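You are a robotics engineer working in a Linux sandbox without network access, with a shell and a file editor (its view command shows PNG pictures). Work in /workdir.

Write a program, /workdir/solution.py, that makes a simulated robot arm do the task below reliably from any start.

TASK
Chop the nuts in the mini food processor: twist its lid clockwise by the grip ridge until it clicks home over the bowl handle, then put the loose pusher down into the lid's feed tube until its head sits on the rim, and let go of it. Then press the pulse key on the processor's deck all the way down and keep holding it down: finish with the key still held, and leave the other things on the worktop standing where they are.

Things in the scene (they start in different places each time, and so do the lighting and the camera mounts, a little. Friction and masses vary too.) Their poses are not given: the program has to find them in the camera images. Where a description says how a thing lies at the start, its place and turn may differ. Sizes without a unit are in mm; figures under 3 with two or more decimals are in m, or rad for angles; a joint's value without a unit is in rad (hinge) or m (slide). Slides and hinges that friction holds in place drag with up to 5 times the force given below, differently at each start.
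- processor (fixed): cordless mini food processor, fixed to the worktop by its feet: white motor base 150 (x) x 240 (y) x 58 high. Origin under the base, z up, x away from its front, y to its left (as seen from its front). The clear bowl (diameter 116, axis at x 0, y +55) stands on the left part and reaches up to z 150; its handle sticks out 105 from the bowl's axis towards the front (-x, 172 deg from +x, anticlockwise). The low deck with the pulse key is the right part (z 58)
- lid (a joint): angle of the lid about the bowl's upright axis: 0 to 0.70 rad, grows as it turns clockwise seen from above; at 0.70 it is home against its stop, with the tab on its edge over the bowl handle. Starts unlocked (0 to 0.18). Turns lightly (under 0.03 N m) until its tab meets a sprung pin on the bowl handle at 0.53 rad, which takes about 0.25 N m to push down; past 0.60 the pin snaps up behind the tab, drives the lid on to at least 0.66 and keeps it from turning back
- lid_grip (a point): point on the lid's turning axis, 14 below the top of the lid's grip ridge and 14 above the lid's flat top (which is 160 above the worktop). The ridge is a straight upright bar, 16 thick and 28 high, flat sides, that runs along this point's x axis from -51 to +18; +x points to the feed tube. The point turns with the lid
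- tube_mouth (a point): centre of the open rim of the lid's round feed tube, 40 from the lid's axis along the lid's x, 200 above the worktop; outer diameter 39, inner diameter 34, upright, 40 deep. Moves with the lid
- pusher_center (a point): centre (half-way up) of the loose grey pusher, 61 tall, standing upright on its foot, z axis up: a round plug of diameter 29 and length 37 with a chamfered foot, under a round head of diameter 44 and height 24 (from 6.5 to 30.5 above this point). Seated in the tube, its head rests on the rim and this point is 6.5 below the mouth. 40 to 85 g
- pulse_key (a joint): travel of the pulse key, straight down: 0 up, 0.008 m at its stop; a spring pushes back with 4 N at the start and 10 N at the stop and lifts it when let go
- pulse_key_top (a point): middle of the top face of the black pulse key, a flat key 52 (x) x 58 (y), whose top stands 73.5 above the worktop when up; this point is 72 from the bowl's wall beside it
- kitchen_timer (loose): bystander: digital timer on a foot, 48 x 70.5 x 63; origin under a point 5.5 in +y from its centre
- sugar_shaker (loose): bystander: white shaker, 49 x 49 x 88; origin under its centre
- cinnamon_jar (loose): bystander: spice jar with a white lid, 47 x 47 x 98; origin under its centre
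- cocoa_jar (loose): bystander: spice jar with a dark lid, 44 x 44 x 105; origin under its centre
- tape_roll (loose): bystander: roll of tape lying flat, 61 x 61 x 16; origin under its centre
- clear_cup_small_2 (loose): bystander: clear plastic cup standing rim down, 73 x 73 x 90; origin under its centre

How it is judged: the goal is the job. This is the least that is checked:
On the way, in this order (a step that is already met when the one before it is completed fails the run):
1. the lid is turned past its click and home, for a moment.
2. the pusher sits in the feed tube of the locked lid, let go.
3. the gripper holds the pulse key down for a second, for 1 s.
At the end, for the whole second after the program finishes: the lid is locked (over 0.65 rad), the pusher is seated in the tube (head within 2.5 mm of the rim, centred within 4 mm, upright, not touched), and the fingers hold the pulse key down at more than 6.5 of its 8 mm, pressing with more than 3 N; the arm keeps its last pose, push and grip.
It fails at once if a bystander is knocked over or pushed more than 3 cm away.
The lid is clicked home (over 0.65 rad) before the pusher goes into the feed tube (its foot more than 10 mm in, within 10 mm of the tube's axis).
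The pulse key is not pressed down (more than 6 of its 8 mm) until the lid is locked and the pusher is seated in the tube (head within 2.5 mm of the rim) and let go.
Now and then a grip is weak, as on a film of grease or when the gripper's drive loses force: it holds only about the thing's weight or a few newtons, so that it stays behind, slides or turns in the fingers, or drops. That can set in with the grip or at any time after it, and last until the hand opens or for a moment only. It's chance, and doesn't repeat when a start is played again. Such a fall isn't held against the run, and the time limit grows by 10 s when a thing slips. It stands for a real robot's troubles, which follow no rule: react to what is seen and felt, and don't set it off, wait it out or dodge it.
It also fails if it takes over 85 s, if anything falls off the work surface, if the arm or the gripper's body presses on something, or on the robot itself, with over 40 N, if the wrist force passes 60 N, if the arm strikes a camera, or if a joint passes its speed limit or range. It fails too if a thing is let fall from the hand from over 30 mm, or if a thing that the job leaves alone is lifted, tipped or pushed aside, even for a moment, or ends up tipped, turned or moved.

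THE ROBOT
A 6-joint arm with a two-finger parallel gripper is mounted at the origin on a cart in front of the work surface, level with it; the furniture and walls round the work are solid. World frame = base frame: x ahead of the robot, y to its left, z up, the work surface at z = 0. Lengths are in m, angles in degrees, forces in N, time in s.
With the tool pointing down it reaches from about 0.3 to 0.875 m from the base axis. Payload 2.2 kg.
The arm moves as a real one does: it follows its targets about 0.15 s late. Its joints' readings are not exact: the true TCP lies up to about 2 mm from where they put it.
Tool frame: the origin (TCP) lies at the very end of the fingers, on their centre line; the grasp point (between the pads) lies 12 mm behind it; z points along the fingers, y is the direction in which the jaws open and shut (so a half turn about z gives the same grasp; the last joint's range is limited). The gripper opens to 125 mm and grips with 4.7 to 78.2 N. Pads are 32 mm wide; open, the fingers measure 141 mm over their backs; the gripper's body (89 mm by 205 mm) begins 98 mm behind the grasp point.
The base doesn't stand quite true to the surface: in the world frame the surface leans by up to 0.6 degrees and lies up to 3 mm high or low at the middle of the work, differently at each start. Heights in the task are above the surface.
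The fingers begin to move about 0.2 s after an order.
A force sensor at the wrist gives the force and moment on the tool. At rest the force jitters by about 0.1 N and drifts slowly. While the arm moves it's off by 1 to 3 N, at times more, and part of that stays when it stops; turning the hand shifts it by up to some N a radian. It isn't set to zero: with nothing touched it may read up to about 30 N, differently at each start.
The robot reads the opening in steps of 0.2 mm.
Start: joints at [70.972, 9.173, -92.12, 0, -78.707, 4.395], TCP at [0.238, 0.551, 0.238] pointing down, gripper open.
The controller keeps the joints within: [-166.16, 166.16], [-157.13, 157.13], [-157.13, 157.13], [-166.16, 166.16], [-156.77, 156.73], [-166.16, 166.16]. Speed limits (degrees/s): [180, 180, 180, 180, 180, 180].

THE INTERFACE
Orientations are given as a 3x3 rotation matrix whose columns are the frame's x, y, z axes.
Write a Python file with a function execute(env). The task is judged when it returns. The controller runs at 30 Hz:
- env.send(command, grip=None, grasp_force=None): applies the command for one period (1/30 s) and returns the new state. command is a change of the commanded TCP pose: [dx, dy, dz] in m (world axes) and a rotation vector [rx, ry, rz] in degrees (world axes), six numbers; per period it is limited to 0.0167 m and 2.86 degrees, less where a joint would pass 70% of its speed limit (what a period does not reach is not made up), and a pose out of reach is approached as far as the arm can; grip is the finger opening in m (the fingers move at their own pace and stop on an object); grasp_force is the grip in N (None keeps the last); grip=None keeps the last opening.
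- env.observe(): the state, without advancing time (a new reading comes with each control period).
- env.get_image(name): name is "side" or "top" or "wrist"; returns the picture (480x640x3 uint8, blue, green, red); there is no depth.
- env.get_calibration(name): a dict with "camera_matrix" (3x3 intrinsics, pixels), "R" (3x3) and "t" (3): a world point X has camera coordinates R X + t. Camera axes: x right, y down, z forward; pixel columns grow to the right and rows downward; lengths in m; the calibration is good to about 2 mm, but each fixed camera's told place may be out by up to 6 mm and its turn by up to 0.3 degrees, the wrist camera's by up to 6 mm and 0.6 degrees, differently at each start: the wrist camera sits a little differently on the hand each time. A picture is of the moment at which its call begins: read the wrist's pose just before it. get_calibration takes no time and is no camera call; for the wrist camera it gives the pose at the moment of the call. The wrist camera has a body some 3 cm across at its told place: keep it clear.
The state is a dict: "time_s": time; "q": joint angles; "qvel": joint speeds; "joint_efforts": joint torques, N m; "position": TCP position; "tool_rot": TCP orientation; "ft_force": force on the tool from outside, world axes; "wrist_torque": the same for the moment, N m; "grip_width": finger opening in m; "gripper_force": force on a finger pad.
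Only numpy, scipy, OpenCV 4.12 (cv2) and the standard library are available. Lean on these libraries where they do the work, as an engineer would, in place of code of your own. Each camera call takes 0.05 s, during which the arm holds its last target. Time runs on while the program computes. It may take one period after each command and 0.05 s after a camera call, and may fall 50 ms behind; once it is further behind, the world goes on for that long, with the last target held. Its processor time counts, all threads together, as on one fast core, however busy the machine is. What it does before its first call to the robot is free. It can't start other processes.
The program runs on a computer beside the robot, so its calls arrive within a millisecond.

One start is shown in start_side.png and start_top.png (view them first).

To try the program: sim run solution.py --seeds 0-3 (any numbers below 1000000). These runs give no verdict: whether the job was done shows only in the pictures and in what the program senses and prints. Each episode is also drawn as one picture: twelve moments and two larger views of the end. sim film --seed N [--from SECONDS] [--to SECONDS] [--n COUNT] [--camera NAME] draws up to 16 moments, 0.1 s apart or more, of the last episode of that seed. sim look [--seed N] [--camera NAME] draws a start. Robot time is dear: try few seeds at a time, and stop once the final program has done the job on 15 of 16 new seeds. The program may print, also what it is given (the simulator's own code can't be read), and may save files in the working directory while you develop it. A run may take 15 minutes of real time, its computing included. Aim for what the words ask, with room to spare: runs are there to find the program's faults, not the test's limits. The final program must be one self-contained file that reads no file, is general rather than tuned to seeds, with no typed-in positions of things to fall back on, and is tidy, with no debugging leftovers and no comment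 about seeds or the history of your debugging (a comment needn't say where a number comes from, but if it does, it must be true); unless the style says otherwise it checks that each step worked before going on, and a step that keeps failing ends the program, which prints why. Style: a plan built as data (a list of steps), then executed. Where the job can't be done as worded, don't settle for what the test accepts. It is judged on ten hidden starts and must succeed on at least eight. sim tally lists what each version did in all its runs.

View /workdir/start_side.png

View /workdir/start_top.png

```bash
cd /workdir; ls -la; sim --help; nproc; python3 -c "import numpy,scipy,cv2;print(numpy.__version__,scipy.__version__,cv2.__version__)"
```

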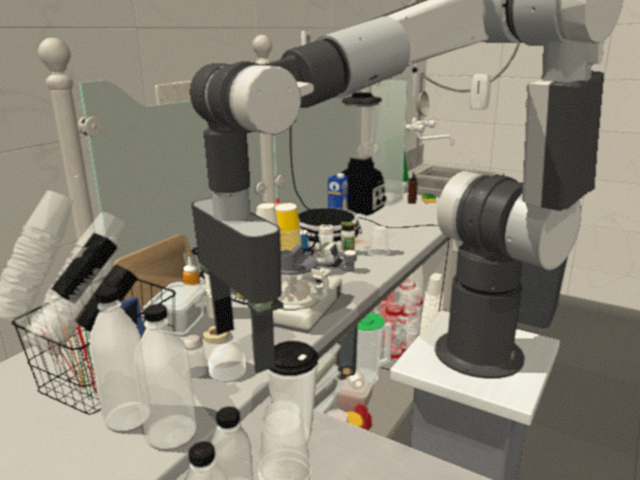

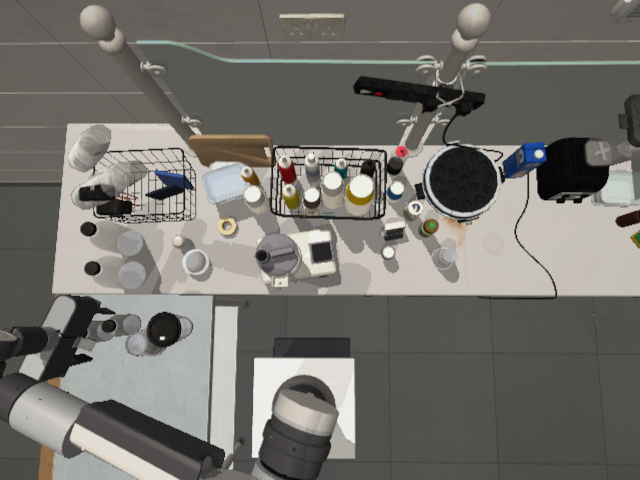

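```text
total 948
drwxr-xr-x  3 agent agent   4096 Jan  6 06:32 .
drwxr-xr-x 23 root  root    4096 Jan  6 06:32 ..
drwxr-xr-x  2 agent agent   4096 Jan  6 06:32 pics
-rw-r--r--  1 agent agent 522711 Jan  1  1970 start_side.png
-rw-r--r--  1 agent agent 434081 Jan  1  1970 start_top.png
usage: sim [-h] {run,look,film,tally} ...

positional arguments:
  {run,look,film,tally}

options:
  -h, --help            show this help message and exit
4
2.3.5 1.16.1 4.12.0
```

```bash
cd /workdir; sim run --help; sim look --help; sim film --help; sim tally; for s in 0 1 2 3; do sim look --seed $s; done; ls pics
```

```text
usage: sim run [-h] [--seeds SEEDS] [--film] program

positional arguments:
  program

options:
  -h, --help     show this help message and exit
  --seeds SEEDS
  --film
usage: sim look [-h] [--seed SEED] [--camera CAMERA]

options:
  -h, --help       show this help message and exit
  --seed SEED
  --camera CAMERA
usage: sim film [-h] [--seed SEED] [--from START] [--to STOP] [--n N]
                [--camera CAMERA]

options:
  -h, --help       show this help message and exit
  --seed SEED
  --from START
  --to STOP
  --n N
  --camera CAMERA
no runs yet
picture: /workdir/pics/look_1.png
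picture: /workdir/pics/look_2.png
picture: /workdir/pics/look_3.png
picture: /workdir/pics/look_4.png
look_1.png
look_2.png
look_3.png
look_4.png
```

View /workdir/pics/look_1.png

View /workdir/pics/look_2.png

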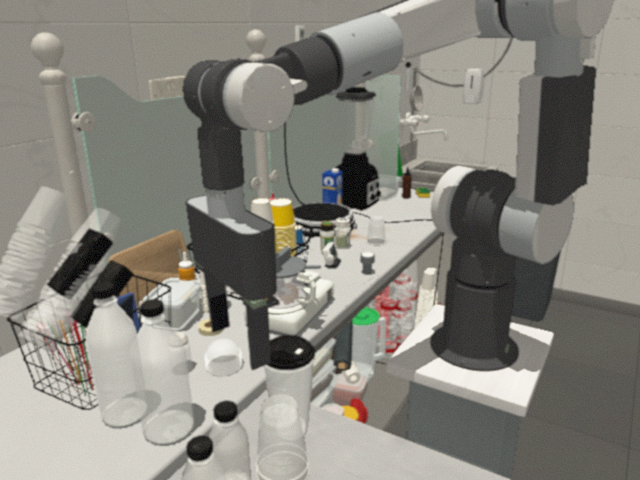

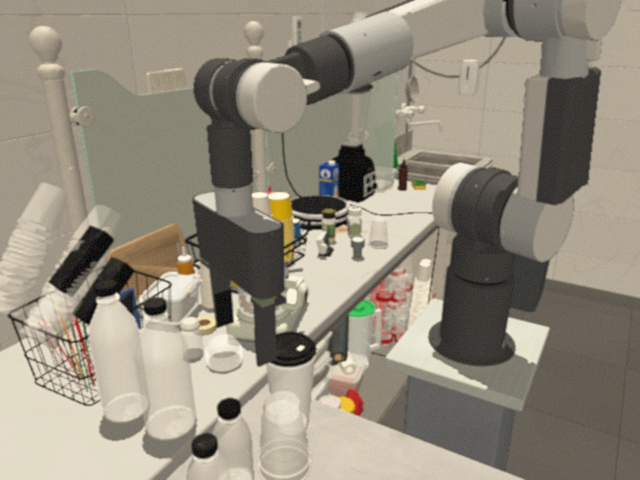

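```bash
cd /workdir; mkdir -p d; cat > probe.py <<'E'
import numpy as np, cv2, pickle, glob
def execute(env):
    n=len(glob.glob('d/p0_*.pkl'))
    s=env.observe(); D={'s':s}
    for c in ('top','side','wrist'):
        D[c]=(env.get_calibration(c),env.get_image(c))
        cal=D[c][0]
        if n==0: print(c,cal, -np.array(cal['R']).T@cal['t'])
    if n==0: print(s)
    pickle.dump(D,open(f'd/p0_{n}.pkl','wb'))
E
sim run probe.py --seeds 0-7
python3 - <<'E'
import pickle,cv2,numpy as np
L=[pickle.load(open(f'd/p0_{i}.pkl','rb')) for i in range(8)]
im=[cv2.resize(D['top'][1][160:320,160:480],None,fx=2.5,fy=2.5,interpolation=cv2.INTER_CUBIC) for D in L]
cv2.imwrite('d/a.png',np.vstack([np.hstack(im[i:i+2]) for i in range(0,8,2)]))
cv2.imwrite('d/b.png',L[0]['wrist'][1])
E
```

```text
seed 0: ran (1.45 s)
  peaks (forces smoothed over 0.04 s; joint_speed as a share of its limit): {'wrist_N': 0.12, 'joint_speed': 0.0}
  printed:
    top {'camera_matrix': array([[451.01256287,   0.        , 320.71893985],
           [  0.        , 451.01256287, 242.08487453],
           [  0.        ,   0.        ,   1.        ]]), 'R': array([[ 0.00263613, -0.99999037, -0.0035082 ],
           [-0.99049686, -0.00212866, -0.1375189 ],
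           [ 0.13751011,  0.00383737, -0.99049293]]), 't': array([-0.05076927,  0.51969512,  1.38327679])} [ 0.32467567 -0.05497068  1.44141567]
    side {'camera_matrix': array([[541.0886446 ,   0.        , 311.81862922],
           [  0.        , 541.0886446 , 240.64324502],
           [  0.        ,   0.        ,   1.        ]]), 'R': array([[-0.85226506, -0.52282519, -0.01726506],
           [-0.18103767,  0.32575583, -0.92795932],
           [ 0.49078471, -0.78774168, -0.37228136]]), 't': array([0.37537866, 0.23943191, 1.25979929])} [-0.25502191  1.11065749  0.6976638 ]
    wrist {'camera_matrix': array([[432.3407381 ,   0.        , 322.43512712],
           [  0.        , 432.3407381 , 237.67227437],
           [  0.        ,   0.        ,   1.        ]]), 'R': array([[ 0.91733006, -0.39812367, -0.00176273],
           [-0.38790695, -0.89476864,  0.22117252],
           [-0.08963125, -0.20220442, -0.97523311]]), 't': array([0.01490419, 0.55109141, 0.57162807])} [0.25133587 0.61461875 0.43561061]
    {'time_s': 0.0, 'q': array([ 70.9741761 ,   9.17421472, -92.70750678,   0.13916746,
           -78.69210445,   4.39195575]), 'qvel': array([ 0.07247996, -0.01089453, -0.16687293, -0.04627498, -0.12434529,
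           -0.01989621]), 'joint_efforts': array([-1.79499077e-02, -4.43028311e+01,  3.01231305e+01, -1.83054359e+00,
           -1.47085231e-01,  7.53560971e-03]), 'position': array([0.23592352, 0.5460914 , 0.23288291]), 'tool_rot': array([[ 0.39785255,  0.91743279, -0.0055163 ],
           [ 0.91739302, -0.39788756, -0.00869087],
           [-0.01016816, -0.00160293, -0.99994702]]), 'ft_force': array([  3.7797292 ,   7.31012802, -12.24736577]), 'wrist_torque': array([ 0.17849773, -0.22478458, -0.07812207]), 'gripper_force': 0.0, 'grip_width': 0.12509499999999998}
seed 1: ran (1.45 s)
  peaks (forces smoothed over 0.04 s; joint_speed as a share of its limit): {'wrist_N': 0.13, 'joint_speed': 0.0}
  printed:
    top {'camera_matrix': array([[451.01256287,   0.        , 320.71893985],
           [  0.        , 451.01256287, 242.08487453],
           [  0.        ,   0.        ,   1.        ]]), 'R': array([[-0.01915787, -0.99980304,  0.00518277],
           [-0.99428367,  0.01850701, -0.10515448],
           [ 0.10503785, -0.00716767, -0.99444239]]), 't': array([-0.05784235,  0.48615003,  1.39169384])} [ 0.33608237 -0.05685293  1.43537999]
    side {'camera_matrix': array([[541.0886446 ,   0.        , 311.81862922],
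           [  0.        , 541.0886446 , 240.64324502],
           [  0.        ,   0.        ,   1.        ]]), 'R': array([[-8.60198654e-01, -5.09958978e-01,  3.40883664e-04],
           [-1.98517870e-01,  3.34244011e-01, -9.21342280e-01],
           [ 4.69732829e-01, -7.92605060e-01, -3.88752219e-01]]), 't': array([0.37160269, 0.24007977, 1.27509688])} [-0.23164261  1.11990515  0.71676571]
    wrist {'camera_matrix': array([[432.3407381 ,   0.        , 322.43512712],
           [  0.        , 432.3407381 , 237.67227437],
           [  0.        ,   0.        ,   1.        ]]), 'R': array([[ 0.91735623, -0.39806309, -0.00182285],
           [-0.38783061, -0.89478803,  0.22122793],
           [-0.08969374, -0.20223787, -0.97522043]]), 't': array([0.01495886, 0.55104893, 0.57163867])} [0.25126344 0.61463354 0.43559356]
    {'time_s': 0.0, 'q': array([ 70.98028988,   9.1752881 , -92.71091075,   0.14195929,
           -78.69303825,   4.39512471]), 'qvel': array([-0.00230154,  0.04255372, -0.17421483,  0.0327884 ,  0.17450757,
            0.11352345]), 'joint_efforts': array([-3.22296104e-01, -4.39372736e+01,  3.02215289e+01, -1.87503598e+00,
           -1.09766827e-01,  1.74798715e-02]), 'position': array([0.23583473, 0.54608577, 0.23283755]), 'tool_rot': array([[ 0.3978138 ,  0.91744914, -0.00559132],
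           [ 0.91740874, -0.3978497 , -0.00876515],
           [-0.01026608, -0.00164263, -0.99994595]]), 'ft_force': array([ 1.10116644, -6.93652568, -3.15727383]), 'wrist_torque': array([-0.06812375,  0.0339012 , -0.08468702]), 'gripper_force': 0.0, 'grip_width': 0.12509499999999998}
seed 2: ran (1.45 s)
  peaks (forces smoothed over 0.04 s; joint_speed as a share of its limit): {'wrist_N': 0.15, 'joint_speed': 0.0}
  printed:
    top {'camera_matrix': array([[451.01256287,   0.        , 320.71893985],
           [  0.        , 451.01256287, 242.08487453],
           [  0.        ,   0.        ,   1.        ]]), 'R': array([[-0.0291975 , -0.99947944, -0.01372447],
           [-0.9903316 ,  0.03078761, -0.13526066],
           [ 0.13561279,  0.0096425 , -0.99071499]]), 't': array([-0.04621567,  0.50500155,  1.40745514])} [ 0.30790069 -0.07531079  1.46205947]
    side {'camera_matrix': array([[541.0886446 ,   0.        , 311.81862922],
           [  0.        , 541.0886446 , 240.64324502],
           [  0.        ,   0.        ,   1.        ]]), 'R': array([[-0.84828042, -0.52872198, -0.02955312],
           [-0.17841436,  0.33790145, -0.92411629],
           [ 0.49858664, -0.77863706, -0.38096678]]), 't': array([0.40943772, 0.24216548, 1.25204327])} [-0.23372824  1.10953795  0.71287613]
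    wrist {'camera_matrix': array([[432.3407381 ,   0.        , 322.43512712],
           [  0.        , 432.3407381 , 237.67227437],
           [  0.        ,   0.        ,   1.        ]]), 'R': array([[ 0.91732519, -0.39813068, -0.00254021],
           [-0.38863826, -0.89680294,  0.21143507],
           [-0.08645686, -0.1929675 , -0.97738874]]), 't': array([0.01549327, 0.55839709, 0.57273856])} [0.25231929 0.61746042 0.44176285]
    {'time_s': 0.0, 'q': array([ 70.97647198,   9.17470967, -92.12436681,   0.14007354,
           -78.70743537,   4.39601848]), 'qvel': array([-0.00872922, -0.06779772,  0.11107699,  0.03628073,  0.05249739,
           -0.05791947]), 'joint_efforts': array([ 5.59631735e-02, -4.43862935e+01,  3.38886922e+01, -1.84997682e+00,
           -1.55164982e-02, -1.34912615e-02]), 'position': array([0.23752965, 0.55084152, 0.23828421]), 'tool_rot': array([[ 3.97899986e-01,  9.17425907e-01, -2.30333565e-03],
           [ 9.17428751e-01, -3.97899526e-01,  6.74548580e-04],
           [-2.97647820e-04, -2.38154922e-03, -9.99997120e-01]]), 'ft_force': array([ -0.2821939 ,  -2.66991344, -10.50172708]), 'wrist_torque': array([ 0.09948385,  0.14009269, -0.03696339]), 'gripper_force': 0.0, 'grip_width': 0.12509499999999998}
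seed 3: ran (1.45 s)
  peaks (forces smoothed over 0.04 s; joint_speed as a share of its limit): {'wrist_N': 0.1, 'joint_speed': 0.0}
  printed:
    top {'camera_matrix': array([[451.01256287,   0.        , 320.71893985],
           [  0.        , 451.01256287, 242.08487453],
           [  0.        ,   0.        ,   1.        ]]), 'R': array([[-0.01237519, -0.99989787, -0.00714831],
           [-0.99137055,  0.01320205, -0.13042294],
           [ 0.13050399,  0.00547262, -0.99143268]]), 't': array([-0.05552955,  0.49911725,  1.40111944])} [ 0.31127128 -0.06978104  1.453815  ]
    side {'camera_matrix': array([[541.0886446 ,   0.        , 311.81862922],
           [  0.        , 541.0886446 , 240.64324502],
           [  0.        ,   0.        ,   1.        ]]), 'R': array([[-0.83407854, -0.55135792,  0.01781657],
           [-0.22180886,  0.30562478, -0.9259559 ],
           [ 0.50508793, -0.77627181, -0.37721114]]), 't': array([0.38066474, 0.24777289, 1.25707681])} [-0.26247181  1.10999028  0.69682801]
    wrist {'camera_matrix': array([[432.3407381 ,   0.        , 322.43512712],
           [  0.        , 432.3407381 , 237.67227437],
           [  0.        ,   0.        ,   1.        ]]), 'R': array([[ 0.91729545, -0.39820382, -0.00166513],
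           [-0.38800598, -0.89472868,  0.22116048],
           [-0.08955679, -0.20222342, -0.97523601]]), 't': array([0.01483404, 0.55109825, 0.57163396])} [0.25141592 0.61458816 0.43562157]
    {'time_s': 0.0, 'q': array([ 70.96910503,   9.1751442 , -92.70931775,   0.13285205,
           -78.69013408,   4.39442185]), 'qvel': array([-0.07349441,  0.08004626, -0.00961499,  0.08416697, -0.0762732 ,
           -0.09061986]), 'joint_efforts': array([ 3.84740828e-01, -4.44065117e+01,  3.01059965e+01, -1.73654507e+00,
           -1.37400736e-01, -2.52633323e-03]), 'position': array([0.23601116, 0.54605399, 0.23286301]), 'tool_rot': array([[ 0.39795348,  0.91738959, -0.00541928],
           [ 0.91734919, -0.39798757, -0.00873839],
           [-0.01017331, -0.00149389, -0.99994713]]), 'ft_force': array([ 3.44056054, -0.02844995,  0.29275698]), 'wrist_torque': array([-0.00558418, -0.04459683, -0.01737677]), 'gripper_force': 0.0, 'grip_width': 0.12509499999999998}
seed 4: ran (1.45 s)
  peaks (forces smoothed over 0.04 s; joint_speed as a share of its limit): {'wrist_N': 0.13, 'joint_speed': 0.0}
seed 5: ran (1.45 s)
  peaks (forces smoothed over 0.04 s; joint_speed as a share of its limit): {'wrist_N': 0.16, 'joint_speed': 0.0}
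seed 6: ran (1.45 s)
  peaks (forces smoothed over 0.04 s; joint_speed as a share of its limit): {'wrist_N': 0.13, 'joint_speed': 0.0}
seed 7: ran (1.45 s)
  peaks (forces smoothed over 0.04 s; joint_speed as a share of its limit): {'wrist_N': 0.15, 'joint_speed': 0.0}
8 run
Traceback (most recent call last):
  File "<stdin>", line 2, in <module>
FileNotFoundError: [Errno 2] No such file or directory: 'd/p0_2.pkl'
```

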